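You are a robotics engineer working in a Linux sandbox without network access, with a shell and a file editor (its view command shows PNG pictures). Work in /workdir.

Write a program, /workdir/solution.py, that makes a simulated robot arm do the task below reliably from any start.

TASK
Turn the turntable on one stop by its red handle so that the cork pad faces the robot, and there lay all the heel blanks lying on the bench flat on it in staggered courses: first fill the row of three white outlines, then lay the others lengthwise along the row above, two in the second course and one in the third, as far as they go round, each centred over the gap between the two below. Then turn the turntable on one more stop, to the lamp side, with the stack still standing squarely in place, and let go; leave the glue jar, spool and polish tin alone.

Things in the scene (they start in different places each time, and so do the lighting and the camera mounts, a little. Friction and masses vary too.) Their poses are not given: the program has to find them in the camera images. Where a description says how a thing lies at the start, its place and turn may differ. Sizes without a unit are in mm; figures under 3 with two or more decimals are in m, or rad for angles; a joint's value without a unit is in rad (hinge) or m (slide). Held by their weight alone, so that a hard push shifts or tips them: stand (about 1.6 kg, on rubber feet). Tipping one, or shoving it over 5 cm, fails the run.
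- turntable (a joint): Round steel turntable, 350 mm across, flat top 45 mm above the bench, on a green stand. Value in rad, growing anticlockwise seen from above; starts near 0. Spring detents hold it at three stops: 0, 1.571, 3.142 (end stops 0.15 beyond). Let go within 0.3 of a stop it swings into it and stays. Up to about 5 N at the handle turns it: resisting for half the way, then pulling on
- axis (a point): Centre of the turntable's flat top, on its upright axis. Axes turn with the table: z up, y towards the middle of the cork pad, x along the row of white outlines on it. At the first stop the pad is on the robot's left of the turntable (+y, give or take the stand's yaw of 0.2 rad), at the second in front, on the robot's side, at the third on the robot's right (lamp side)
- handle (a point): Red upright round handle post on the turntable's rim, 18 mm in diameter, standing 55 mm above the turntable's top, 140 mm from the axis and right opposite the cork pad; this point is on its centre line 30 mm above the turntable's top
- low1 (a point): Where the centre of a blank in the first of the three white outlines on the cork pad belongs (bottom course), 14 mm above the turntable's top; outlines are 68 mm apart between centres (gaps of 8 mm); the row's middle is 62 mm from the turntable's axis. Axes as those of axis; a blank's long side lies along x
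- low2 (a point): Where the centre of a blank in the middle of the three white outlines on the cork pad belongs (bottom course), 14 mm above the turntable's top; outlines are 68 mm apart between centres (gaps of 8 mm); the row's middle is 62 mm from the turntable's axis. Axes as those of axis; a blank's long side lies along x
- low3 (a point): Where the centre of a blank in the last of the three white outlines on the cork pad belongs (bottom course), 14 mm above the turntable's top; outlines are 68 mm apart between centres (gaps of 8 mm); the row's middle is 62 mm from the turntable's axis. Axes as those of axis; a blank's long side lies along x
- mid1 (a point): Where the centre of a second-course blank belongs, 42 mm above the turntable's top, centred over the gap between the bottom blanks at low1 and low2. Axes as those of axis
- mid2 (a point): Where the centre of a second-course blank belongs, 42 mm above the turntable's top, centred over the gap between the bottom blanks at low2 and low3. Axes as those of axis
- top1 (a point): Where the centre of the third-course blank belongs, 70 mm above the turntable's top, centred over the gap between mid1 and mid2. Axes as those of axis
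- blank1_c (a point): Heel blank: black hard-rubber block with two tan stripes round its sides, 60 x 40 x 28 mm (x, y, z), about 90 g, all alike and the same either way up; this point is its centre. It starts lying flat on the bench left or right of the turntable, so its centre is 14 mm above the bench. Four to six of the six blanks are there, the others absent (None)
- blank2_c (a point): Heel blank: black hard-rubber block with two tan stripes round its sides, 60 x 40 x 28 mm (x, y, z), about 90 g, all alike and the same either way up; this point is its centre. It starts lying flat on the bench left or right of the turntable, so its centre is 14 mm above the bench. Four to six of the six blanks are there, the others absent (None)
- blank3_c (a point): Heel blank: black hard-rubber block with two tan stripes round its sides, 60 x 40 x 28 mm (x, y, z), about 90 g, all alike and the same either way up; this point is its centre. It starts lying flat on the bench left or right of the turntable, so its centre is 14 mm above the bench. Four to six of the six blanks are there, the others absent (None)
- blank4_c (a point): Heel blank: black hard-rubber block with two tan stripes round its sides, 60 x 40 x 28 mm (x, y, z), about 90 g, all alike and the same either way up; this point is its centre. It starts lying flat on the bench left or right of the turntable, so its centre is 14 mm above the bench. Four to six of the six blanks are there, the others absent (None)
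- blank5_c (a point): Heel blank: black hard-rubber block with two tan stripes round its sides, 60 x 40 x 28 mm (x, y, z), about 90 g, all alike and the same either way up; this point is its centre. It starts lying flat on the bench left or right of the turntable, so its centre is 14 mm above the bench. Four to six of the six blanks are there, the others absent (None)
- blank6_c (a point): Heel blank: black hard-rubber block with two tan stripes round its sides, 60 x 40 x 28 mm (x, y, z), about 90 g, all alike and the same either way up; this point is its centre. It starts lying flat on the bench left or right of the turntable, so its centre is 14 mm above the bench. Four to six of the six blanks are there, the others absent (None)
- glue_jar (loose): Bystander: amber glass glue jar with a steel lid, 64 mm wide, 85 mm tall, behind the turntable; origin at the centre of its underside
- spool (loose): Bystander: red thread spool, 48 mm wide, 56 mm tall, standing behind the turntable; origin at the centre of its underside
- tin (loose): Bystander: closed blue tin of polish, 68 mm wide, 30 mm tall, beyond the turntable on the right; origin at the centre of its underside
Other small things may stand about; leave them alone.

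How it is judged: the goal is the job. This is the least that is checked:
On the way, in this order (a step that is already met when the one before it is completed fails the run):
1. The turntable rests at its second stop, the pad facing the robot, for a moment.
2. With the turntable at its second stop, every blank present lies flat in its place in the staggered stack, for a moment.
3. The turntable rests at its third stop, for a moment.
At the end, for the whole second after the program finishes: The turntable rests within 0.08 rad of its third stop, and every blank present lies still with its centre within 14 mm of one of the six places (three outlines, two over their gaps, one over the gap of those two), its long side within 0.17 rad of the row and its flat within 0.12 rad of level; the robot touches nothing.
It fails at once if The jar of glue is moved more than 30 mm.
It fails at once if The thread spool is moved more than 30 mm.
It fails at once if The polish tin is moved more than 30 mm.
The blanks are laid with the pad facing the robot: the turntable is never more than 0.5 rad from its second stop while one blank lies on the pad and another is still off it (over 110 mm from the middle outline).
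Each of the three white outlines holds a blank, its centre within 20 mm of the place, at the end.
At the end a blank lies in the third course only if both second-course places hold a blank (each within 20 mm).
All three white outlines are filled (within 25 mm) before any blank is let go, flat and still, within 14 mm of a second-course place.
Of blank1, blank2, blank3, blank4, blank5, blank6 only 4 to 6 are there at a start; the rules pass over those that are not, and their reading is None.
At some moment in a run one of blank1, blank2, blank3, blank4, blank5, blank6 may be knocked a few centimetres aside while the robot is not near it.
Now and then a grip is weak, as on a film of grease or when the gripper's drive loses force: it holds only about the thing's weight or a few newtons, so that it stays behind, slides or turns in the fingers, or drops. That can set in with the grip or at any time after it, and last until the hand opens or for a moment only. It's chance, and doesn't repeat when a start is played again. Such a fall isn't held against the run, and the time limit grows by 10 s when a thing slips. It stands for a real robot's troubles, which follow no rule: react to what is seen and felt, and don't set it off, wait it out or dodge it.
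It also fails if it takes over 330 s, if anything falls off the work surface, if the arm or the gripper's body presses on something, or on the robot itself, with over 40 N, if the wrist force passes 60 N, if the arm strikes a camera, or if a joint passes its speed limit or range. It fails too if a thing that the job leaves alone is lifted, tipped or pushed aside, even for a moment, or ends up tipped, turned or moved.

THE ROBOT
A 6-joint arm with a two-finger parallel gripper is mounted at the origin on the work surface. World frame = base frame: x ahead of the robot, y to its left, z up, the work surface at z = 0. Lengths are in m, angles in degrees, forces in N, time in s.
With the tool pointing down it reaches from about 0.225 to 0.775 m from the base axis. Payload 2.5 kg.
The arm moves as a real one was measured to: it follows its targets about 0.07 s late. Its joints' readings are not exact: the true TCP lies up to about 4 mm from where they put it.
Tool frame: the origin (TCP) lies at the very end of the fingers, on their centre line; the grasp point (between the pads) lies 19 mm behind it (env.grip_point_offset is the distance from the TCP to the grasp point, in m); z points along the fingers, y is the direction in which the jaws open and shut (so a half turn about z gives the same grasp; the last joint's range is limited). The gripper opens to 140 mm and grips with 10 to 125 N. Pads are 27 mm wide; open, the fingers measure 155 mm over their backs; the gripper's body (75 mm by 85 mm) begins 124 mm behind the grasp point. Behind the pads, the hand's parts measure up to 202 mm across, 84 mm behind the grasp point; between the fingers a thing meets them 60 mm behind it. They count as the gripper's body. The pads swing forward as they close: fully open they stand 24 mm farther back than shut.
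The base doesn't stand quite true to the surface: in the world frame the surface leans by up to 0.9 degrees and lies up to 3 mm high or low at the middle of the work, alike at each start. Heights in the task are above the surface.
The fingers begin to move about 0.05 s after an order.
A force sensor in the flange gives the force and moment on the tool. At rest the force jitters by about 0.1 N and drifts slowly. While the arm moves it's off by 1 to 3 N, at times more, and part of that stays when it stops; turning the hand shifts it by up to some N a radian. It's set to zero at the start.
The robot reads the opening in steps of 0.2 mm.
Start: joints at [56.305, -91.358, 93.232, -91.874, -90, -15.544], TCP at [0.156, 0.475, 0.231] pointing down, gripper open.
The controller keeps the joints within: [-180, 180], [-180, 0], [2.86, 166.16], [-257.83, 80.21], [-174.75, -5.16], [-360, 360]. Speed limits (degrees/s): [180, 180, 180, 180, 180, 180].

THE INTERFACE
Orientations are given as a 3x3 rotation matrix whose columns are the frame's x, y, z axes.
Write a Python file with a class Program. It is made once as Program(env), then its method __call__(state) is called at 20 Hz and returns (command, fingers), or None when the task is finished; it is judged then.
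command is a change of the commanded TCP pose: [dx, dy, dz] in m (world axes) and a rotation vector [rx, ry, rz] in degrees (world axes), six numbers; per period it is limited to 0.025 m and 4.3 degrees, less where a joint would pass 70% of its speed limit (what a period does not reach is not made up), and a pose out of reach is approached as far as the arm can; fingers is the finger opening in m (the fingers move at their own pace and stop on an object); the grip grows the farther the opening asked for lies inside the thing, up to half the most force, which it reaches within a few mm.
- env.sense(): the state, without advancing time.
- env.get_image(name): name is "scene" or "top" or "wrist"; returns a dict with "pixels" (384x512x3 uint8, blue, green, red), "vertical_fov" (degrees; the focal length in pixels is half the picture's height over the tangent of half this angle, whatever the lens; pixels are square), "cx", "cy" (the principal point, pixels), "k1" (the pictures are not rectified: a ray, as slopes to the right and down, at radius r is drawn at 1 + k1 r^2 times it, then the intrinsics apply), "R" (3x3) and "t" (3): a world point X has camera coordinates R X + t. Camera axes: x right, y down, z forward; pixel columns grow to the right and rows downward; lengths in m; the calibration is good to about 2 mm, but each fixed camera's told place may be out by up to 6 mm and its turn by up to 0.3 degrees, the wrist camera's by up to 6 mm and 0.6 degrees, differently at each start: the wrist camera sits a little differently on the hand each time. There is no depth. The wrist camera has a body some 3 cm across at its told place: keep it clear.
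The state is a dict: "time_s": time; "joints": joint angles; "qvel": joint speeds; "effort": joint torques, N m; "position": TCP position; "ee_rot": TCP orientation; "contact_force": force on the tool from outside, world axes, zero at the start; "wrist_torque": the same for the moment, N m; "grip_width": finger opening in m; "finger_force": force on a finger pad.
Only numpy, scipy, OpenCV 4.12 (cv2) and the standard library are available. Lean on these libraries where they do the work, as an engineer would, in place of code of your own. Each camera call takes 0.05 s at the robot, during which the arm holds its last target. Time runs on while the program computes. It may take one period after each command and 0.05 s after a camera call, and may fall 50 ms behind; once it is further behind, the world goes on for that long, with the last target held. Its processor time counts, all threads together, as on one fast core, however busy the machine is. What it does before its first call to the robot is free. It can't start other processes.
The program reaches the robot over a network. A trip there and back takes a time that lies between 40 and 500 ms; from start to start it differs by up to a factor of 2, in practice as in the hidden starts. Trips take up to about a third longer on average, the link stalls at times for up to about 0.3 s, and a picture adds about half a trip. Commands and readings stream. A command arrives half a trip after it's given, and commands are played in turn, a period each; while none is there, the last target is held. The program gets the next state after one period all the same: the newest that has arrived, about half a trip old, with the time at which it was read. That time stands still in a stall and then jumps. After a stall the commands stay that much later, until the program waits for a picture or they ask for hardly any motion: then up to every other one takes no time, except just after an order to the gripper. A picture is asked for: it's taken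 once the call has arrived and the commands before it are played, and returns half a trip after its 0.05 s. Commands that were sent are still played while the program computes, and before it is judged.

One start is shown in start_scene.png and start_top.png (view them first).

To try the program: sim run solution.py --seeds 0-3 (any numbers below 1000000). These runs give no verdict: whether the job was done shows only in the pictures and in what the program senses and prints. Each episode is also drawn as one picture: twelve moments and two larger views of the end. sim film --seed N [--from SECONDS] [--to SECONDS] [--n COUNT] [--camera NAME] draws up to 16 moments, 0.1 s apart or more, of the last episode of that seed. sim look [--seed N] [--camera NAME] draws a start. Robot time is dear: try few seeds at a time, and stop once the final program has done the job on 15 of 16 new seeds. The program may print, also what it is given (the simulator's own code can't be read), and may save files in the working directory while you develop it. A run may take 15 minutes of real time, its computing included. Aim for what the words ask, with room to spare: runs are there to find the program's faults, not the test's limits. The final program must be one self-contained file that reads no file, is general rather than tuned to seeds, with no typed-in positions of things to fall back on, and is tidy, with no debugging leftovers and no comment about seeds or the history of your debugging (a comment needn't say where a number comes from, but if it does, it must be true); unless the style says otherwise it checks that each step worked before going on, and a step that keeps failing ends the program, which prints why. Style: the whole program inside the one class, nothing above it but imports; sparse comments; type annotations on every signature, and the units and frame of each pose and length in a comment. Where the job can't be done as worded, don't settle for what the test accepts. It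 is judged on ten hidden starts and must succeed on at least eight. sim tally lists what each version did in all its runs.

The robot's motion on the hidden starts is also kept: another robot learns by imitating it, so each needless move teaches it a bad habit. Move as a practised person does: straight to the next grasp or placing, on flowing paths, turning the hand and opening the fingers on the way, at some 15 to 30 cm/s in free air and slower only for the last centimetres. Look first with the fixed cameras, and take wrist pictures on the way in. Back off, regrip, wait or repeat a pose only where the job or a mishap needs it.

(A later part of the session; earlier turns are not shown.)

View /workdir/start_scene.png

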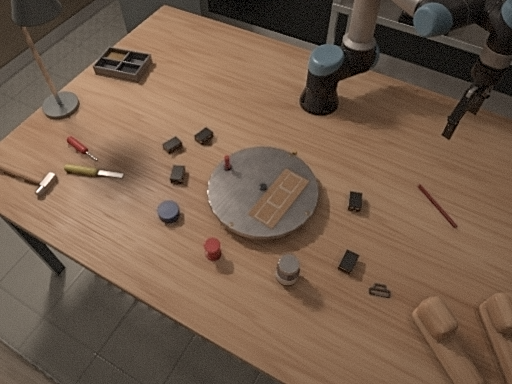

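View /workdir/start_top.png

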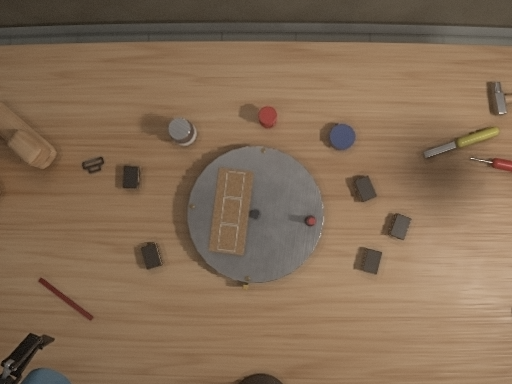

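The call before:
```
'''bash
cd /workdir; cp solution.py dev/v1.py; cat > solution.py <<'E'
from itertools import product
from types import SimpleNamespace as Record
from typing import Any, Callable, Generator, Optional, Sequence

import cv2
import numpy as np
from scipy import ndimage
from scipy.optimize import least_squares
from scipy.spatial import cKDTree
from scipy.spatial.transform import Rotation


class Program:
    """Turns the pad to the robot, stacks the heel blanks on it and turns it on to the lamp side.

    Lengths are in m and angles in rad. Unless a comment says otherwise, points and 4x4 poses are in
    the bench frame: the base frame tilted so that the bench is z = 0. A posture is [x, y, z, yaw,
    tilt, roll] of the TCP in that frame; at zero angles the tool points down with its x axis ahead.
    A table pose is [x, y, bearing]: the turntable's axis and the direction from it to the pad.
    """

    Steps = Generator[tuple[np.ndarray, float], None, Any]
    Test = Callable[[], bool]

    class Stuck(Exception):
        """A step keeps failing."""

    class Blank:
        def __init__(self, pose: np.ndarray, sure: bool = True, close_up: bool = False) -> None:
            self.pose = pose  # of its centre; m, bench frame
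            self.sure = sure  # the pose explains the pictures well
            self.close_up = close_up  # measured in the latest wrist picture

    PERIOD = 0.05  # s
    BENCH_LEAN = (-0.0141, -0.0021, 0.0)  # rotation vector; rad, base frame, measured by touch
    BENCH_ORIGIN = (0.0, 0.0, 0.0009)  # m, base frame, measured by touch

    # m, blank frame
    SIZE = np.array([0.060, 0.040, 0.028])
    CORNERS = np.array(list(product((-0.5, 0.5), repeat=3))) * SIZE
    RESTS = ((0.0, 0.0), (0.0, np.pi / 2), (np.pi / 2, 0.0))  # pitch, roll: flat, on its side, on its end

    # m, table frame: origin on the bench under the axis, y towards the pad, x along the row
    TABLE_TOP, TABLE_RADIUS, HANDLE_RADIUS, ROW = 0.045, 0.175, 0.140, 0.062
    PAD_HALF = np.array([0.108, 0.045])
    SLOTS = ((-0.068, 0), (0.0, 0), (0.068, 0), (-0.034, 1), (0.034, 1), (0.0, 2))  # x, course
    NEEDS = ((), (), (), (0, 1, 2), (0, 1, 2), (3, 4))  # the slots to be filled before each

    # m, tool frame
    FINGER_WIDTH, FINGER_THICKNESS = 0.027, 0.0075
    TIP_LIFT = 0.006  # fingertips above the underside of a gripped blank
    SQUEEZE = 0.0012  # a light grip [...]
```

    def pixel_size(view: Record, point: np.ndarray) -> float:
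        return max((point - view.camera[:3, 3]) @ view.camera[:3, 2], 0.1) / view.focal

    def sample(self, view: Record, image: np.ndarray, points: np.ndarray) -> np.ndarray:
        return cv2.remap(np.float32(image), np.float32(self.project(view, points)), None, cv2.INTER_LINEAR)

    def silhouettes(self, view: Record, bodies: Sequence[np.ndarray], grow: float = 0.0) -> np.ndarray:
        """The mask of the convex hulls of point sets, each grown by a distance."""
        mask = np.zeros(view.light.shape, np.uint8)
        for points in bodies:
            hull = cv2.convexHull(np.int32(np.round(self.project(view, points))))
            cv2.fillConvexPoly(mask, hull, 1)
            if grow:
                cv2.polylines(mask, [hull], True, 1, 1 + round(2 * grow / self.pixel_size(view, points.mean(0))))
        return mask > 0

    @staticmethod
    def loft(sections: Sequence[tuple[float, float, float, float]], side: int) -> np.ndarray:
        """The corners of cross-sections given as z, half depth, inner and outer y; m, tool frame."""
        return np.array([(x, side * y, z) for z, depth, *span in sections for y in span for x in (-depth, depth)])

    def finger_mask(self, view: Record) -> np.ndarray:
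        half = self.state["grip_width"] / 2
        tip = -0.024 * (half / 0.07) ** 2.4  # m, tool frame, as are the parts
        pad = [(z, self.FINGER_WIDTH / 2, half, half + self.FINGER_THICKNESS) for z in (tip, tip - 0.065)]
        pin = [(z, 0.018, half + 0.004, half + 0.013) for z in (tip - 0.062, tip - 0.075)]
        links = [(tip - 0.068, 0.0135, half + 0.001, half + 0.034), (-0.165, 0.017, 0.009, 0.06)]
        body = [(-0.15, 0.02, 0.0, 0.04)]
        parts = [self.loft(part, side) for part in (pad, pin, links, body) for side in (-1, 1)]
        return self.silhouettes(view, [self.apply(view.hand, part) for part in parts], 0.002)

    def arm_mask(self, view: Record) -> np.ndarray:
        pan, lift, elbow = np.radians(self.state["joints"][:3])
        out, aside, up = self.spin(pan).T
        shoulder = 0.1625 * up
        bend = shoulder + 0.425 * (np.cos(lift) * out - np.sin(lift) * up)
        wrist = bend + 0.392 * (np.cos(lift + elbow) * out - np.sin(lift + elbow) * up)
        chain = [0 * up, shoulder, shoulder + 0.138 * aside, bend + 0.138 * aside, bend, wrist,
                 wrist + 0.133 * aside, self.apply(view.hand, -0.40 * up), self.apply(view.hand, -0.24 * up)]
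        links = self.silhouettes(view, [np.array(pair) for pair in zip(chain, chain[1:])], 0.075)
        half = self.state["grip_width"] / 2
        # m, tool frame; with room for a held blank and for the wrist camera
        sections = ((0.01, 0.032, -half - 0.01, half + 0.01), (-0.11, 0.04, -half - 0.05, half + 0.05),
                    (-0.24, 0.045, -0.045, 0.045))
        gripper = np.vstack([self.loft(sections, 1), self.mount[:3, 3] + self.CORNERS])
        return links | self.silhouettes(view, [self.apply(view.hand, gripper)], 0.01)

    # ---------------------------------------------------------------- seeing the turntable

    def survey(self) -> Record:
        """Finds the turntable, the blanks and the bystanders with the top camera."""
        self.mount = np.linalg.inv(self.hand(self.posture)) @ self.look("wrist").camera
        view, cell = self.look("top"), 0.005
        grid = np.moveaxis(np.mgrid[0.1:0.95:cell, -0.45:0.45:cell], 0, -1)
        grid = np.dstack([grid, np.full(grid.shape[:2], self.TABLE_TOP)])
        grey = np.float32(np.abs(self.sample(view, view.warmth, grid)) < 0.45 * np.median(view.warmth))
        n = round(self.TABLE_RADIUS / cell)
        beyond = np.hypot(*np.mgrid[-n - 5:n + 6, -n - 5:n + 6]) - n
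        match = cv2.filter2D(grey, -1, -np.sign(beyond) * (np.abs(beyond) < 5), borderType=cv2.BORDER_CONSTANT)
        axis = grid[np.unravel_index(match.argmax(), match.shape)]
        sight = self.fit_table(view, self.scan_bearing(view, np.r_[axis[:2], np.pi / 2]), free_height=True)
        if sight is None:
            raise self.Stuck("the turntable is not to be seen")
        self.table = sight.table
        self.mark_blanks(view)
        for pixel in self.blobs(view, 9, 0.3):
            for fit in self.explain([view], view, pixel, self.RESTS[:1], [0.0]):
                # The jar's grey lid is lighter than a blank and not of its shape.
                shade = np.median(view.shade[self.silhouettes(view, [self.top_face(fit.pose)])])
                if fit.gain > 1000e-6 and fit.score > max(0.7, 0.5 + 0.5 * shade):
                    self.blanks.append(self.Blank(fit.pose))
        self.count = len(self.blanks)
        if not 4 <= self.count <= len(self.SLOTS):
            raise self.Stuck(f"{self.count} blanks are to be seen, not four to six")
        self.find_bystanders(view)
        return sight

    def scan_bearing(self, view: Record, table: np.ndarray) -> np.ndarray:
        """The table pose turned to where the pad's free margins look most like cork."""
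        margins = np.array(list(product(np.linspace(-0.1, 0.1, 21), self.ROW + np.array([-0.037, 0.037]),
                                        [self.TABLE_TOP])))  # m, table frame
        options = table + np.outer(np.arange(-np.pi, np.pi, 0.03), [0, 0, 1])
        points = np.array([self.apply(self.table_frame(option), margins) for option in options])
        cork = (self.sample(view, view.warmth, points) - 25) * self.sample(view, view.known, points)
        return options[cork.sum(1).argmax()]

    def fit_table(self, view: Record, table: np.ndarray, free_height: bool = False,
                  hidden: Sequence[np.ndarray] = ()) -> Optional[Record]:
        """Fits the edges of the rim and the pad; the rise is how much higher the camera is than told."""
        # m, table frame; the normals point from steel to wood or cork
        edge = self.rim(0.0007, 0.05)[:, :2]
        normals, rim_points = edge / np.linalg.norm(edge, axis=1, keepdims=True), len(edge)
        for axis, side in product((0, 1), (-1, 1)):
            along = np.arange(0.008 - self.PAD_HALF[1 - axis], self.PAD_HALF[1 - axis] - 0.007, 0.005)
            outward = side * np.eye(2)[axis]
            edge = np.vstack([edge, np.outer(along, np.eye(2)[1 - axis]) + outward * self.PAD_HALF + [0, self.ROW]])
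            normals = np.vstack([normals, np.tile(-outward, (len(along), 1))])
        on_pad = np.arange(len(edge)) >= rim_points
        clear = view.known & ~self.silhouettes(view, [self.corners(b.pose) for b in self.blanks], 0.002)
        clear = np.float32(clear & ~self.silhouettes(view, hidden, 0.008))

        def misses(x: np.ndarray) -> np.ndarray:
            found = self.apply(np.linalg.inv(self.table_frame(x)), self.unproject(view, pixels, self.TABLE_TOP - x[3]))
            gaps = ((found[:, :2] - edge[good]) * normals[good]).sum(1)
            return np.r_[gaps, x[3] * (0.1 if free_height else 10.0)]

        guess = np.r_[table, 0.0]
        for reach in (0.028, 0.012, 0.007) if free_height else (0.016, 0.007):
            offsets, spacing = np.linspace(-reach, reach, 61, retstep=True)
            lines = edge[:, None] + normals[:, None] * offsets[:, None]
            lines = np.dstack([lines, np.full(lines.shape[:2], self.TABLE_TOP - guess[3])])
            points = self.apply(self.table_frame(guess), lines)
            slope = ndimage.gaussian_filter1d(self.sample(view, view.warmth, points), 0.0015 / spacing, 1, order=1,
                                              mode="nearest") / spacing
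            slope *= ndimage.minimum_filter1d(self.sample(view, clear, points) > 0.99, round(0.006 / spacing), 1)
            best = slope.argmax(1)
            good = (slope.max(1) > 2000) & (best > 3) & (best < 57)
            if (good & on_pad).sum() < 20 or (good & ~on_pad).sum() < 20:
                return None
            pixels = self.project(view, points[good, best[good]])
            guess = least_squares(misses, guess, loss="soft_l1", f_scale=reach / 12, x_scale=[1, 1, 8, 1], max_nfev=6).x
        hits = np.abs(misses(guess)[:-1]) < 0.002
        if hits[on_pad[good]].sum() < 20 or hits.mean() < 0.6:
            return None
        return Record(view=view, table=guess[:3], rise=guess[3])

    def calibrate(self, first: Record, second: Record, overview: Record) -> None:
        """Corrects the cameras from two wrist sights a quarter turn apart, the second holding the handle."""
        a, b = first.view.hand[:2, :2], second.view.hand[:2, :2]
        shift = np.linalg.solve(a - b, second.table[:2] - first.table[:2])  # m, tool frame
        handle = self.apply(self.table_frame(second.table), np.array([0.0, -self.HANDLE_RADIUS, self.TABLE_TOP]))
        off_centre = self.apply(np.linalg.inv(second.view.hand), handle)[1]
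        if abs(shift[1] + off_centre) < 0.005:
            shift[1] = -off_centre
        self.mount_shift = np.r_[shift, -(first.rise + second.rise) / 2]
        self.table = np.r_[second.table[:2] + b @ shift, second.table[2]]
        overview.table[2] = self.table[2]
        fix = self.align(overview)
        for blank in self.blanks:
            blank.pose[:2, 3] += fix[:2, 3]
        for points in self.bystanders:
            points[:, :2] += fix[:2, 3]

    # ---------------------------------------------------------------- seeing the blanks

    def mark_blanks(self, view: Record) -> None:
        """Rates each pixel from 0 to 1 as the top of a blank: grey among wood and cork, dark on steel."""
        colour = view.warmth / (cv2.GaussianBlur(view.light, (0, 0), 1.8) + 3)
        wood = (view.known & (colour > 0.2))[::4, ::4]
        view.colour = colour / np.median(colour[::4, ::4][wood])
        view.shade = view.light / np.median(view.light[::4, ::4][wood])
        tint = np.maximum(view.colour, -2 * view.colour)
        if view.name == "wrist":
            marks = 0.5 + (0.62 - tint - 0.25 * view.shade) / 0.25
        else:  # Colour is blurred over much of a blank at this distance, so darkness counts for more.
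            marks = 0.5 + (1.25 - tint - 0.8 * view.shade) / 0.35
        pad = [(x, self.ROW + y, self.TABLE_TOP) for x, y in product(*np.outer(self.PAD_HALF - 0.005, (-1, 1)))]
        steel = self.silhouettes(view, [self.on_table(self.rim())], 0.005) & ~self.silhouettes(view, [self.on_table(pad)])
        if (steel & view.known).any():
            light = np.where(view.known, view.light, np.median(view.light[steel & view.known]))
            size = round(0.09 / 4 / self.pixel_size(view, self.on_table([0, 0, 0.1]))) | 1
            lit = ndimage.grey_closing(cv2.resize(light, None, fx=0.25, fy=0.25, interpolation=cv2.INTER_AREA), size)
            dark = 0.5 + (0.63 - view.light / (cv2.resize(lit, light.shape[::-1]) + 1)) / 0.2
            marks = np.where(steel, np.minimum(marks, dark), marks)
        view.marks = np.clip(marks, 0, 1)
        columns = [np.vstack([top, top * [1, 1, 0] + [0, 0, foot]])
                   for tops, foot in ((self.posts(), self.TABLE_TOP), (self.bystanders, 0.0)) for top in tops]
        view.known &= ~self.silhouettes(view, columns, 0.002)

    @staticmethod
    def outside(vertices: np.ndarray, pixels: np.ndarray) -> np.ndarray:
        """How many pixels outside the vertices' convex hull each pixel lies; negative inside."""
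        hull = vertices[cv2.convexHull(np.float32(vertices), returnPoints=False)[:, 0]]
        edges = np.roll(hull, -1, 0) - hull
        normals = edges[:, ::-1] * [1, -1] / (np.linalg.norm(edges, axis=1, keepdims=True) + 1e-9)
        return (normals @ pixels.T - (normals * hull).sum(1, keepdims=True)).max(0)

    def paint(self, view: Record, pixels: np.ndarray, pose: np.ndarray, bounds: np.ndarray) -> Record:
        """Lays a blank over the least and most marks expected at some pixels: its sides may be half marked."""
        top, body = (self.outside(self.project(view, p), pixels) for p in (self.top_face(pose), self.corners(pose)))
        inset, sides = (0.8, 0.4) if view.name == "wrist" else (0.0, 0.7)
        face, cover = (np.clip(0.5 - (distance + inset) / 3, 0, 1) for distance in (top, body))
        bounds = face + (1 - cover) * bounds + np.outer([0, sides], cover - face)
        return Record(bounds=bounds, face=face, distance=body)

    def patch(self, view: Record, pose: np.ndarray, others: Sequence[Blank], reach: float) -> Record:
        """The pixels round a blank that nothing hides, with the marks that the blanks behind it explain."""
        def nearness(of: np.ndarray) -> float:
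            return 100 * of[2, 3] - np.linalg.norm(of[:2, 3] - view.camera[:2, 3])

        size, outline = self.pixel_size(view, pose[:3, 3]), self.project(view, self.corners(pose))
        low, high = (np.maximum(p, 0).astype(int) for p in (outline.min(0) - reach / size, outline.max(0) + reach / size))
        stride = max(1, round(0.0019 / size))
        window = np.s_[low[1]:high[1]:stride, low[0]:high[0]:stride]
        near = sorted((b.pose for b in others if np.linalg.norm(b.pose[:2, 3] - pose[:2, 3]) < 0.11 + reach), key=nearness)
        front = [self.corners(p) for p in near if nearness(p) > nearness(pose)]
        known = view.known[window] & ~self.silhouettes(view, front, 0.0015)[window]
        pixels = np.argwhere(known)[:, ::-1] * stride + low
        bounds = np.zeros((2, len(pixels)))
        for behind in near[:len(near) - len(front)]:
            bounds = self.paint(view, pixels, behind, bounds).bounds
        return Record(view=view, pixels=pixels, marks=view.marks[window][known], bounds=bounds, size=size,
                      cell=stride * size)

    def fit_blank(self, views: Sequence[Record], pose: np.ndarray, others: Sequence[Blank],
                  free: Sequence[int] = (0, 1, 3), starts: Sequence[np.ndarray] = (), passes: int = 3) -> Record:
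        """Fits those of a blank's x, y, z, yaw that are free, from its pose or the best of some changes to it.

        Gives the share of its top in sight, a score up to 1, the marked area that it explains (gain) and
        how much more that is than at the given pose (improvement), both in m^2."""
        reach = 0.014 + max((np.hypot(*s[:2]) + 0.008 * abs(s[3]) for s in starts), default=0.0)
        patches = [p for p in (self.patch(view, pose, others, reach) for view in views) if len(p.pixels)]
        if not patches:
            return Record(pose=pose, seen=0.0, score=0.0, gain=0.0, improvement=0.0)
        axes = np.eye(4)[list(free)]

        def shifted(x: np.ndarray) -> np.ndarray:
            change = x @ axes
            return self.pose(pose[:3, 3] + change[:3], self.spin(change[3]) @ pose[:3, :3])

        def misses(p: Record, bounds: np.ndarray) -> np.ndarray:
            return (p.marks - np.clip(p.marks, *bounds)) * p.cell

        def residuals(x: np.ndarray) -> np.ndarray:
            trial = shifted(x)
            parts = [misses(p, self.paint(p.view, p.pixels, trial, p.bounds).bounds) for p in patches]
            return np.concatenate(parts + [x * (axes @ [0.2, 0.2, 0.2, 0.003])]) * 1000

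        options = [np.zeros(len(free))] + [axes @ start for start in starts]
        costs = [np.square(residuals(x)).sum() for x in options]
        solution = least_squares(residuals, options[int(np.argmin(costs))], x_scale=axes @ [0.003, 0.003, 0.003, 0.1],
                                 ftol=5e-3, max_nfev=10)
        fit = Record(pose=shifted(solution.x), seen=0.0, gain=0.0, improvement=(costs[0] - 2 * solution.cost) * 1e-6)
        if passes > 1 and np.linalg.norm((solution.x @ axes)[:2]) > 0.009:
            again = self.fit_blank(views, fit.pose, others, free, passes=passes - 1)
            again.improvement += fit.improvement
            return again
        misfit, area = 0.0, 1e-6
        for p in patches:
            painted = self.paint(p.view, p.pixels, fit.pose, p.bounds)
            wrong, face = np.square(misses(p, painted.bounds)), painted.face.sum() * p.cell ** 2
            whole = cv2.contourArea(cv2.convexHull(np.float32(self.project(p.view, self.top_face(fit.pose)))))
            fit.gain += np.square(misses(p, p.bounds)).sum() - wrong.sum()
            fit.seen = max(fit.seen, face / (whole * p.size ** 2 + 1e-9))
            misfit, area = misfit + wrong[painted.distance * p.size < 0.006].sum(), area + face
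        fit.score = 1 - misfit / area
        return fit

    def refresh(self, views: Sequence[Record], wanted: int, least: float = 900e-6) -> None:
        """Checks the known blanks against new pictures, and looks in them for missing or displaced ones."""
        close_up, laid = [view.name for view in views] == ["wrist"], self.filled().values()
        along = np.r_[self.table_frame(self.table)[:3, 0], 0.0]
        gains = {}
        for blank in sorted(self.blanks, key=self.depth):
            starts = np.outer([-0.036, -0.018, 0.018, 0.036], along) if blank.pose[2, 3] > 0.08 else ()
            fit = self.fit_blank(views, blank.pose, [b for b in self.blanks if b is not blank], starts=starts)
            moved = not self.alike(fit.pose, blank.pose) and fit.improvement > 250e-6
            blank.close_up, gains[blank] = close_up and fit.seen > 0.7, fit.gain
            if fit.seen < (0.15 if moved else 0.35):
                continue
            if fit.score < (0.8 if moved or (blank.close_up and blank not in laid) else 0.6) or fit.gain < -200e-6:
                self.blanks.remove(blank)
            elif moved and fit.seen < 0.6:
                self.blanks.remove(blank)
            elif moved or (blank.close_up and blank not in laid):
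                blank.pose, blank.sure = fit.pose, fit.score > 0.85
        if len(self.blanks) < wanted:
            self.find_blanks(views, wanted, least)
            return
        # A blank that nothing accounts for replaces the least evident one near it.
        for pixel in self.blobs(views[0], 1, 0.55):
            fits = [fit for fit in self.explain(views, views[0], pixel) if fit.gain > 1000e-6 and fit.score > 0.75]
            near = [b for b in self.blanks if fits and gains[b] < 1000e-6 and not self.covered(b)
                    and np.linalg.norm(b.pose[:2, 3] - fits[0].pose[:2, 3]) < 0.12]
            if near:
                self.blanks.remove(min(near, key=gains.get))
                self.find_blanks(views, wanted, least)

    @staticmethod
    def depth(blank: Blank) -> float:
        return -blank.pose[2, 3]

    def find_blanks(self, views: Sequence[Record], wanted: int, least: float) -> None:
        """Adds the blanks that best explain marked pixels, each for the least area (m^2) or more."""
        while len(self.blanks) < wanted:
            fits = [fit for view in views for pixel in self.blobs(view, 2, 0.25) for fit in self.explain(views, view, pixel)]
            if not any(fit.gain > 1200e-6 for fit in fits) and views[0].name == "wrist":
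                for slot in self.vacant():
                    pixel = self.project(views[0], self.top_face(self.slot_pose(slot)).mean(0))
                    fits += self.explain(views, views[0], pixel)
            if not any(fit.gain > least for fit in fits):
                return
            best = fits[int(np.argmax([fit.gain for fit in fits]))]
            close_up = [view.name for view in views] == ["wrist"] and best.seen > 0.7
            self.blanks.append(self.Blank(best.pose, best.score > 0.85, close_up))

    def blobs(self, view: Record, most: int, level: float) -> list[np.ndarray]:
        """The pixels at the middle of the densest marked patches that no known blank explains."""
        reach = np.array(list(product((0.17, 0.8), (-0.5, 0.5), (0.0, 0.03))))
        spare = view.known & (view.name == "wrist" or self.silhouettes(view, [reach]))
        spare &= ~self.silhouettes(view, [self.corners(b.pose) for b in self.blanks], 0.002)
        size = 2 * self.pixel_size(view, self.unproject(view, view.centre, 0.04)[0])
        heat, found = cv2.GaussianBlur(np.float32(view.marks * spare)[::2, ::2], (0, 0), 0.012 / size), []
        while len(found) < most and heat.max() > level:
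            pixel = cv2.minMaxLoc(heat)[3]
            cv2.circle(heat, pixel, round(0.045 / size), 0, -1)
            found.append(2.0 * np.array(pixel))
        return found

    def explain(self, views: Sequence[Record], view: Record, pixel: np.ndarray, rests: Sequence = RESTS,
                supports: Sequence[float] = (0.0, SIZE[2], *(TABLE_TOP + SIZE[2] * np.arange(3)))) -> list[Record]:
        """The plausible ways for a blank to rest at a pixel, on supports of the given heights."""
        fits, turns = [], np.outer(np.arange(1, 6) * np.pi / 6, [0, 0, 0, 1])
        for rest in rests:
            rotation = self.spin(self.table[2]) @ Rotation.from_euler("YX", rest).as_matrix()
            height = np.abs(rotation[2]) @ self.SIZE
            for support in supports:
                pose = self.pose(self.unproject(view, pixel, support + height)[0] - [0, 0, height / 2], rotation)
                if self.held_up(pose, support, 0.025):
                    fit = self.fit_blank(views, pose, self.blanks, starts=turns)
                    fit.gain *= 0.95 if any(rest) else 1.0
                    clash = any(abs(b.pose[2, 3] - fit.pose[2, 3]) < 0.022 and self.overlap(b.pose, fit.pose) > 0.2
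                                for b in self.blanks)
                    if fit.score > 0.45 and self.held_up(fit.pose, support, 0.0) and not clash:
                        fits.append(fit)
            if any(fit.score > 0.95 and fit.gain > 1500e-6 for fit in fits):
                break
        return fits

    def held_up(self, pose: np.ndarray, support: float, slack: float) -> bool:
        """Whether the bench, the turntable or another blank has its top at that height under a blank."""
        radius = np.linalg.norm(pose[:2, 3] - self.table[:2])
        if support == 0.0:
            return radius > self.TABLE_RADIUS - slack
        if support == self.TABLE_TOP:
            return radius < self.TABLE_RADIUS + 0.005 + slack
        return any(abs(self.corners(b.pose)[:, 2].max() - support) < 0.005
                   and np.linalg.norm(b.pose[:2, 3] - pose[:2, 3]) < 0.042 + slack for b in self.blanks)

    def find_bystanders(self, view: Record) -> None:
        """Takes whatever else is not wood for an obstacle; bulky things but the tin count as tall as the jar."""
        odd = ((np.abs(view.colour - 1) > 0.45) | (view.marks > 0.5)) & view.known
        odd &= self.silhouettes(view, [np.array(list(product((0.17, 0.88), (-0.56, 0.56), (0.0,))))])
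        odd &= ~self.silhouettes(view, [self.on_table(self.rim())] + [self.corners(b.pose) for b in self.blanks], 0.007)
        size = self.pixel_size(view, self.on_table([0.0, 0.0, 0.0]))
        labels, n = ndimage.label(odd)
        thickness = cv2.distanceTransform(np.uint8(odd), cv2.DIST_L2, 3) * 2 * size
        for blob in (labels == k for k in range(1, n + 1)):
            if blob.sum() * size ** 2 > 200e-6:
                tall = thickness[blob].max() > 0.036 and np.median(view.colour[blob]) > -0.3
                grown = cv2.dilate(np.uint8(blob), np.ones((3, 3)), iterations=2 if tall else 1)
                self.bystanders.append(self.unproject(view, np.argwhere(grown)[::2, ::-1], 0.085 if tall else 0.03))
E
cat > dev/rec.py <<'E'
import sys,os,time,pickle,traceback; sys.path[:0]=['/workdir','/workdir/dev']
import numpy as np, copy
import solution
np.set_printoptions(precision=1,suppress=True,linewidth=200)
class Tap:
    def __init__(s,env): s.env=env; s.sense=env.sense
    def get_image(s,n): s.last=s.env.get_image(n); return s.last
class Program(solution.Program):
    VERB=False
    def __init__(s,env):
        super().__init__(Tap(env)); s.shots=[]; s.log=[]; s.cur=None
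    def look(s,name):
        s.close_shot(); b=s.snap()
        v=super().look(name); f=sys._getframe(1); f=f.f_back if f.f_code.co_name=='observe' else f
        s.cur=dict(name=name,shot=s.env.last,state=s.state,posture=s.posture.copy(),before=b,fits=[],by=f.f_code.co_name); s.curv=v
        s.shots.append(s.cur); return v
    def snap(s): return dict(table=s.table.copy(),blanks=[(b.pose.copy(),b.sure,b.close_up) for b in s.blanks],camera_fix=dict(s.camera_fix),mount_shift=s.mount_shift,mount=s.mount,bystanders=s.bystanders,count=s.count)
    def close_shot(s):
        if s.cur is not None:
            s.cur['after']=s.snap(); s.cur['known']=s.curv.known; s.cur['ev']=getattr(s.curv,'marks',None); s.cur=None
    def fit_blank(s,views,pose,others,*a,**k):
        r=super().fit_blank(views,pose,others,*a,**k)
        if 'passes' not in k: s.shots[-1]['fits'].append(dict(by=sys._getframe(1).f_code.co_name,start=pose,**vars(r)))
        return r
    def refresh(s,views,*a):
        old={b:b.pose for b in s.blanks}; super().refresh(views,*a); f=lambda p:np.round(p[:3,3]*1000).astype(int).tolist()
        gone=[f(p) for b,p in old.items() if b not in s.blanks or np.linalg.norm((b.pose-p)[:3,3])>.012 or (p[2,3]>.045 and not s.alike(p,b.pose))]
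        new=[(f(b.pose),bool(b.sure)) for b in s.blanks if b not in old or f(old[b]) in gone]
        if gone or new: print('%.1f #%d %s'%(s.state['time_s'],len(s.shots)-1,s.shots[-1]['by']),gone,'->',new,list(s.filled()))
    def calibrate(s,a,b,c):
        super().calibrate(a,b,c); print('cal',s.mount_shift*1e3,'top',s.camera_fix['top'][:3,3]*1e3,'n',s.count)
    def pick(s,plan):
        t=s.state['time_s']; d=(plan.grip-s.posture)[:2]*1000
        h=yield from super().pick(plan)
        if s.VERB or plan.axis!=1 or plan.margin<.006 or h is None or h.slot is None: print('%.1f pick'%t,plan.grip[:3]*1000,'ax',plan.axis,'margin %.1f'%(plan.margin*1e3),'slot',plan.slot,'corr',d,'sure',plan.blank.sure,'F %.1f'%s.state['finger_force'])
        return h
    def inspect(s,held):
        t0=s.table.copy(); p0=held.pose[:3,3].copy(); r=super().inspect(held); f=s.shots[-1]['fits'][0]
        if s.VERB or not r or f['score']<.9: print('%.1f held'%s.state['time_s'],(held.pose[:3,3]-p0)*1000,'dz %.1f score %.2f'%((f['pose']-f['start'])[2,3]*1e3,f['score']),'table',(s.table-t0)*1000)
        return r
    def search(s):
        print('%.1f search'%s.state['time_s'],len(s.blanks),s.count); yield from super().search()
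    def __call__(s,st):
        t=time.process_time()
        try: r=super().__call__(st)
        except Exception: print(traceback.format_exc()); r=None
        s.close_shot()
        s.log.append(dict(st,posture=s.posture.copy(),opening=s.opening,cpu=time.process_time()-t))
        if r is None:
            n='/workdir/dev/run_%d.pkl'%(abs(s.shots[1]['shot']['t'][0])*1e6%1e5); print(n); pickle.dump((s.shots,s.log),open(n,'wb'))
        return r
E
cat >> dev/off0.py <<'E'
E
python3 - <<'E'
s=open('dev/off0.py').read()
s=s[:s.index("if __name__")]+'''
def restore(s,when='after'):
    p=Program(Env({s['name']:s['shot'],'st':s['state']})); p.__dict__.update(s[when]); p.camera_fix=dict(p.camera_fix); p.blanks=[p.Blank(*b) for b in p.blanks]; p.state=s['state']; p.posture=s['posture']; return p
if __name__=='__main__':
  for f in sorted(glob.glob('dev/s[0-9]*.pkl')):
    d=pickle.load(open(f,'rb')); p=Program(Env(d)); p.state=d['st']; p.posture=p.sensed_posture()
    F=[]; fb=p.fit_blank
    def spy(vs,*a,**k):
        r=fb(vs,*a,**k)
        if 'passes' not in k: F.append((r.score,r.gain*1e6,np.median(vs[0].shade[p.silhouettes(vs[0],[p.top_face(r.pose)])])))
        return r
    p.fit_blank=spy
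    t=time.process_time(); p.survey(); t=time.process_time()-t
    print(f,round(t,2),p.count,[round(b[0,2],3).item() for b in p.bystanders],' '.join('(%.2f %d %.2f)'%x for x in F if x[0]>.6))
'''
open('dev/off0.py','w').write(s)
s=open('dev/show.py').read()
s=s.replace("p=Program(None); p.__dict__.update(s['after']); p.state=s['state']; p.posture=s['posture']","p=restore(s)").replace("p.make_view(s['name'],s['shot'])","p.look(s['name'])").replace("cv2.cvtColor(s['ev'],","cv2.cvtColor(np.uint8(s['ev']*255),")
s=s.replace("d%.1f]'","d%.1f g%d i%d]'").replace("[:3,3])*1e3) for","[:3,3])*1e3,f['gain']*1e6,f['improvement']*1e6) for").replace("f['seen']>.4","f['seen']>.15")
open('dev/show.py','w').write(s)
E
python3 dev/off0.py; sim run dev/recv.py --seeds 7; python3 dev/show.py dev/run_7047.pkl "range(2,30)"
```

View /workdir/dev/a.png

```text
dev/s0.pkl 0.2 5 [0.085, 0.085, 0.03, 0.03, 0.03, 0.03] (0.79 2749 0.88) (0.97 2218 0.44) (0.98 2269 0.31) (0.97 2235 0.35) (0.98 2185 0.34) (0.96 2050 0.47) (0.62 622 0.83) (0.72 202 0.47)
dev/s1.pkl 0.16 4 [0.085, 0.03, 0.085, 0.03, 0.03, 0.03] (0.80 2514 1.18) (0.98 2341 0.31) (0.97 2389 0.52) (0.98 2296 0.38) (0.98 2263 0.41) (0.61 -264 0.67)
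dev/s10.pkl 0.14 5 [0.085, 0.085, 0.03, 0.03, 0.03, 0.03] (0.81 2691 1.12) (0.98 2275 0.39) (0.97 2204 0.46) (0.97 2220 0.56) (0.98 2052 0.43) (0.95 1900 0.45)
dev/s11.pkl 0.19 5 [0.085, 0.03, 0.085, 0.03, 0.03, 0.03] (0.79 2710 1.02) (0.98 2334 0.52) (0.98 2308 0.38) (0.98 2282 0.42) (0.98 2272 0.33) (0.98 2277 0.39) (0.62 293 1.02)
dev/s2.pkl 0.18 5 [0.085, 0.085, 0.03, 0.03, 0.03, 0.03] (0.83 2432 1.13) (0.97 2356 0.34) (0.96 2372 0.36) (0.97 2383 0.44) (0.98 2249 0.37) (0.98 2226 0.37)
dev/s3.pkl 0.18 5 [0.085, 0.085, 0.03, 0.03, 0.03, 0.03] (0.80 2766 0.93) (0.98 2387 0.37) (0.98 2334 0.33) (0.97 2326 0.34) (0.98 2327 0.34) (0.98 2264 0.38)
dev/s4.pkl 0.19 6 [0.085, 0.085, 0.03, 0.03, 0.03, 0.03] (0.79 2719 0.97) (0.97 2244 0.49) (0.98 2328 0.37) (0.97 2228 0.50) (0.97 2284 0.40) (0.98 2229 0.39) (0.98 2270 0.39)
dev/s5.pkl 0.24 4 [0.085, 0.03, 0.085, 0.03, 0.03, 0.03, 0.03] (0.77 2737 0.78) (0.97 2337 0.49) (0.97 2307 0.57) (0.98 2305 0.39) (0.97 2231 0.46) (0.64 -89 0.62) (0.60 643 0.76)
dev/s6.pkl 0.2 5 [0.085, 0.085, 0.03, 0.03, 0.03, 0.03] (0.90 2049 1.08) (0.98 2203 0.34) (0.98 2173 0.40) (0.97 2049 0.49) (0.95 1689 0.51) (0.95 1753 0.62)
dev/s7.pkl 0.19 5 [0.085, 0.03, 0.085, 0.03, 0.03, 0.03] (0.79 2749 1.06) (0.91 2756 0.38) (0.96 2575 0.47) (0.98 2351 0.37) (0.97 2316 0.61) (0.97 2267 0.48) (0.61 -235 0.66)
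dev/s8.pkl 0.17 5 [0.085, 0.085, 0.03, 0.03, 0.03, 0.03] (0.79 2726 1.12) (0.97 2519 0.39) (0.98 2369 0.31) (0.98 2273 0.42) (0.98 2296 0.34) (0.97 2198 0.54)
dev/s9.pkl 0.2 5 [0.085, 0.085, 0.03, 0.03, 0.03] (0.79 2604 1.07) (0.97 2363 0.51) (0.98 2220 0.62) (0.97 2186 0.40) (0.97 2152 0.42) (0.97 2143 0.42) (0.60 482 0.92)
seed 7: stopped at 129.91 s: the force at the wrist passed 60 N (129.91 s, 4.94 s of it while the program computed)
  peaks (forces smoothed over 0.04 s; joint_speed as a share of its limit): {'wrist_N': 84.23, 'joint_speed': 0.7}
  printed:
    cal [ 0.4  1.9 -0.9] top [-1.7 -3.9  2.1] n 5
    8.9 pick [500.6 221.1   6. ] ax 0 margin 11.0 slot 2 corr [1.4 4.3] sure True F 13.3
    The blank has slid 5 mm in the fingers.
    12.4 held [-1.   2.2  5.2] dz -5.2 score 1.00 table [ 2.2  1.9 -0.5]
    15.6 pick [389.4 249.9   6. ] ax 1 margin 11.0 slot 1 corr [-0.2  3.2] sure True F 10.6
    19.1 held [ 0.5 -0.6 -0. ] dz -1.0 score 0.98 table [-0.   3.7 -1. ]
    23.0 pick [632.2 233.    6. ] ax 1 margin 11.0 slot 0 corr [ 3.3 -0.6] sure True F 13.9
    26.6 held [ 1.   0.5 -0. ] dz -2.6 score 0.99 table [-6.9  0.7  0.6]
    30.1 pick [ 492.8 -240.7    6. ] ax 1 margin 11.0 slot 3 corr [-8.2  0.9] sure True F 13.0
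    The blank has slid 8 mm in the fingers.
    33.4 held [-3.4  0.9  7.6] dz -7.6 score 0.93 table [ 4.4 -1.4 10.8]
    38.2 #17 pick [[486, 96, 59]] -> [([462, 90, 59], True)] [0, 1]
    The stack needs mending first.
    37.0 pick [ 546.9 -355.7    6. ] ax 1 margin 11.0 slot 4 corr [-1.7 -1.2] sure True F 0.0
    41.2 pick [466.2  87.9  51. ] ax 1 margin 11.0 slot 2 corr [ 3.9 -1.8] sure True F 20.3
    44.1 held [ 2.   1.1 -0. ] dz -4.4 score 0.99 table [-3.2  0.9  3.4]
    49.9 #22 pick [[480, 30, 59]] -> [([478, 62, 59], True)] [0, 2]
    The stack needs mending first.
    48.6 pick [ 547.2 -356.6    6. ] ax 1 margin 11.0 slot 4 corr [-7.9 -2.4] sure True F 0.0
    52.5 #23 approach [[480, 62, 59], [474, -3, 87]] -> [([482, 71, 59], False), ([477, 15, 87], True)] [0, 2]
    53.6 #24 pick [[547, -357, 14]] -> [([563, -354, 14], True)] [0, 2]
    52.5 pick [477.3  15.1  79. ] ax 1 margin 11.0 slot None corr [ 3.  17.8] sure True F 16.9
    Putting the blank on the bench to take it afresh.
    56.4 search 4 5
    57.7 #26 search [[478, 74, 59], [563, -354, 14]] -> [([475, 37, 59], True), ([550, -352, 14], True), ([398, -198, 14], True)] [0, 1, 2]
    58.3 pick [ 397.6 -197.4    6. ] ax 1 margin 11.0 slot 3 corr [-0.3  0.2] sure True F 13.3
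    61.0 held [ 0.4 -0.1  0. ] dz -1.5 score 0.99 table [ 3.2 -1.5  4.3]
    64.6 pick [ 547.7 -357.1    6. ] ax 1 margin 11.0 slot 4 corr [-2.7 -4.7] sure True F 13.1
    The blank has slid 6 mm in the fingers.
    68.0 held [-1.2  0.7  6.3] dz -6.3 score 0.92 table [-0.7 -2.3 -4.6]
    71.9 #33 view_table [[489, 96, 59]] -> [] [0, 1]
    71.9 search 4 5
    72.9 #35 search [[486, 62, 87]] -> [([487, 81, 87], True)] [0, 1]
    80.2 pick [486.   83.1  79. ] ax 1 margin 11.0 slot 2 corr [-0.7  2.6] sure True F 13.4
    82.4 #43 inspect [[481, 37, 59]] -> [([484, 62, 59], True)] [0]
    82.4 held [0. 0. 0.] dz -3.9 score 0.99 table [ 1.4  0.1 -1.3]
    Putting the blank on the bench to take it afresh.
    84.7 search 4 5
    86.0 #45 search [] -> [([487, 111, 59], False)] [0]
    88.1 pick [477.1  -1.9  79. ] ax 1 margin 11.0 slot None corr [-3.7 -2.6] sure True F 13.3
    Putting the blank on the bench to take it afresh.
    92.0 search 4 5
    93.3 #49 search [[480, 60, 59]] -> [([478, 42, 59], False), ([353, 180, 14], True)] [0]
    95.0 pick [480.1  37.8  51. ] ax 1 margin 10.0 slot None corr [ 2.1 -4. ] sure False F 17.6
    Putting the blank on the bench to take it afresh.
    102.7 search 4 5
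    104.0 #53 search [[489, 103, 59]] -> [([489, 95, 59], True), ([409, -182, 14], True)] [0, 2]
    105.2 pick [357.1 182.1   6. ] ax 1 margin 11.0 slot 1 corr [4.1 1.9] sure True F 13.1
    107.6 held [-0.1 -0.4 -0. ] dz 2.8 score 0.94 table [-1.6 -1.3 -0.5]
    111.1 pick [ 398.8 -180.1    6. ] ax 1 margin 11.0 slot 3 corr [-10.5   1.4] sure True F 14.9
    114.5 held [-0.6 -0.4  0. ] dz -2.3 score 0.95 table [ 0.   0.1 -0.5]
    119.9 #60 approach [[227, -727, 14]] -> [([118, -983, 14], False)] [0, 1, 2, 3]
    121.9 #61 approach [[118, -983, 14]] -> [([190, -728, 14], False)] [0, 1, 2, 3]
    123.7 #62 approach [[190, -728, 14]] -> [] [0, 1, 2, 3]
    123.7 search 4 5
    124.5 #64 search [] -> [([458, 254, 14], True)] [0, 1, 2, 3]
seed 7 drawn, picture: /workdir/pics/film_18_7.png
1 run
Traceback (most recent call last):
  File "/workdir/dev/show.py", line 6, in <module>
    s=shots[i]; p=restore(s)
                  ~~~~~~~^^^
  File "/workdir/dev/off0.py", line 21, in restore
    p=Program(Env({s['name']:s['shot'],'st':s['state']})); p.__dict__.update(s[when]); p.camera_fix=dict(p.camera_fix); p.blanks=[p.Blank(*b) for b in p.blanks]; p.state=s['state']; p.posture=s['posture']; return p
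                                                                                                                                  ~~~~~~~^^^^
TypeError: solution.Program.Blank() argument after * must be an iterable, not Blank
```

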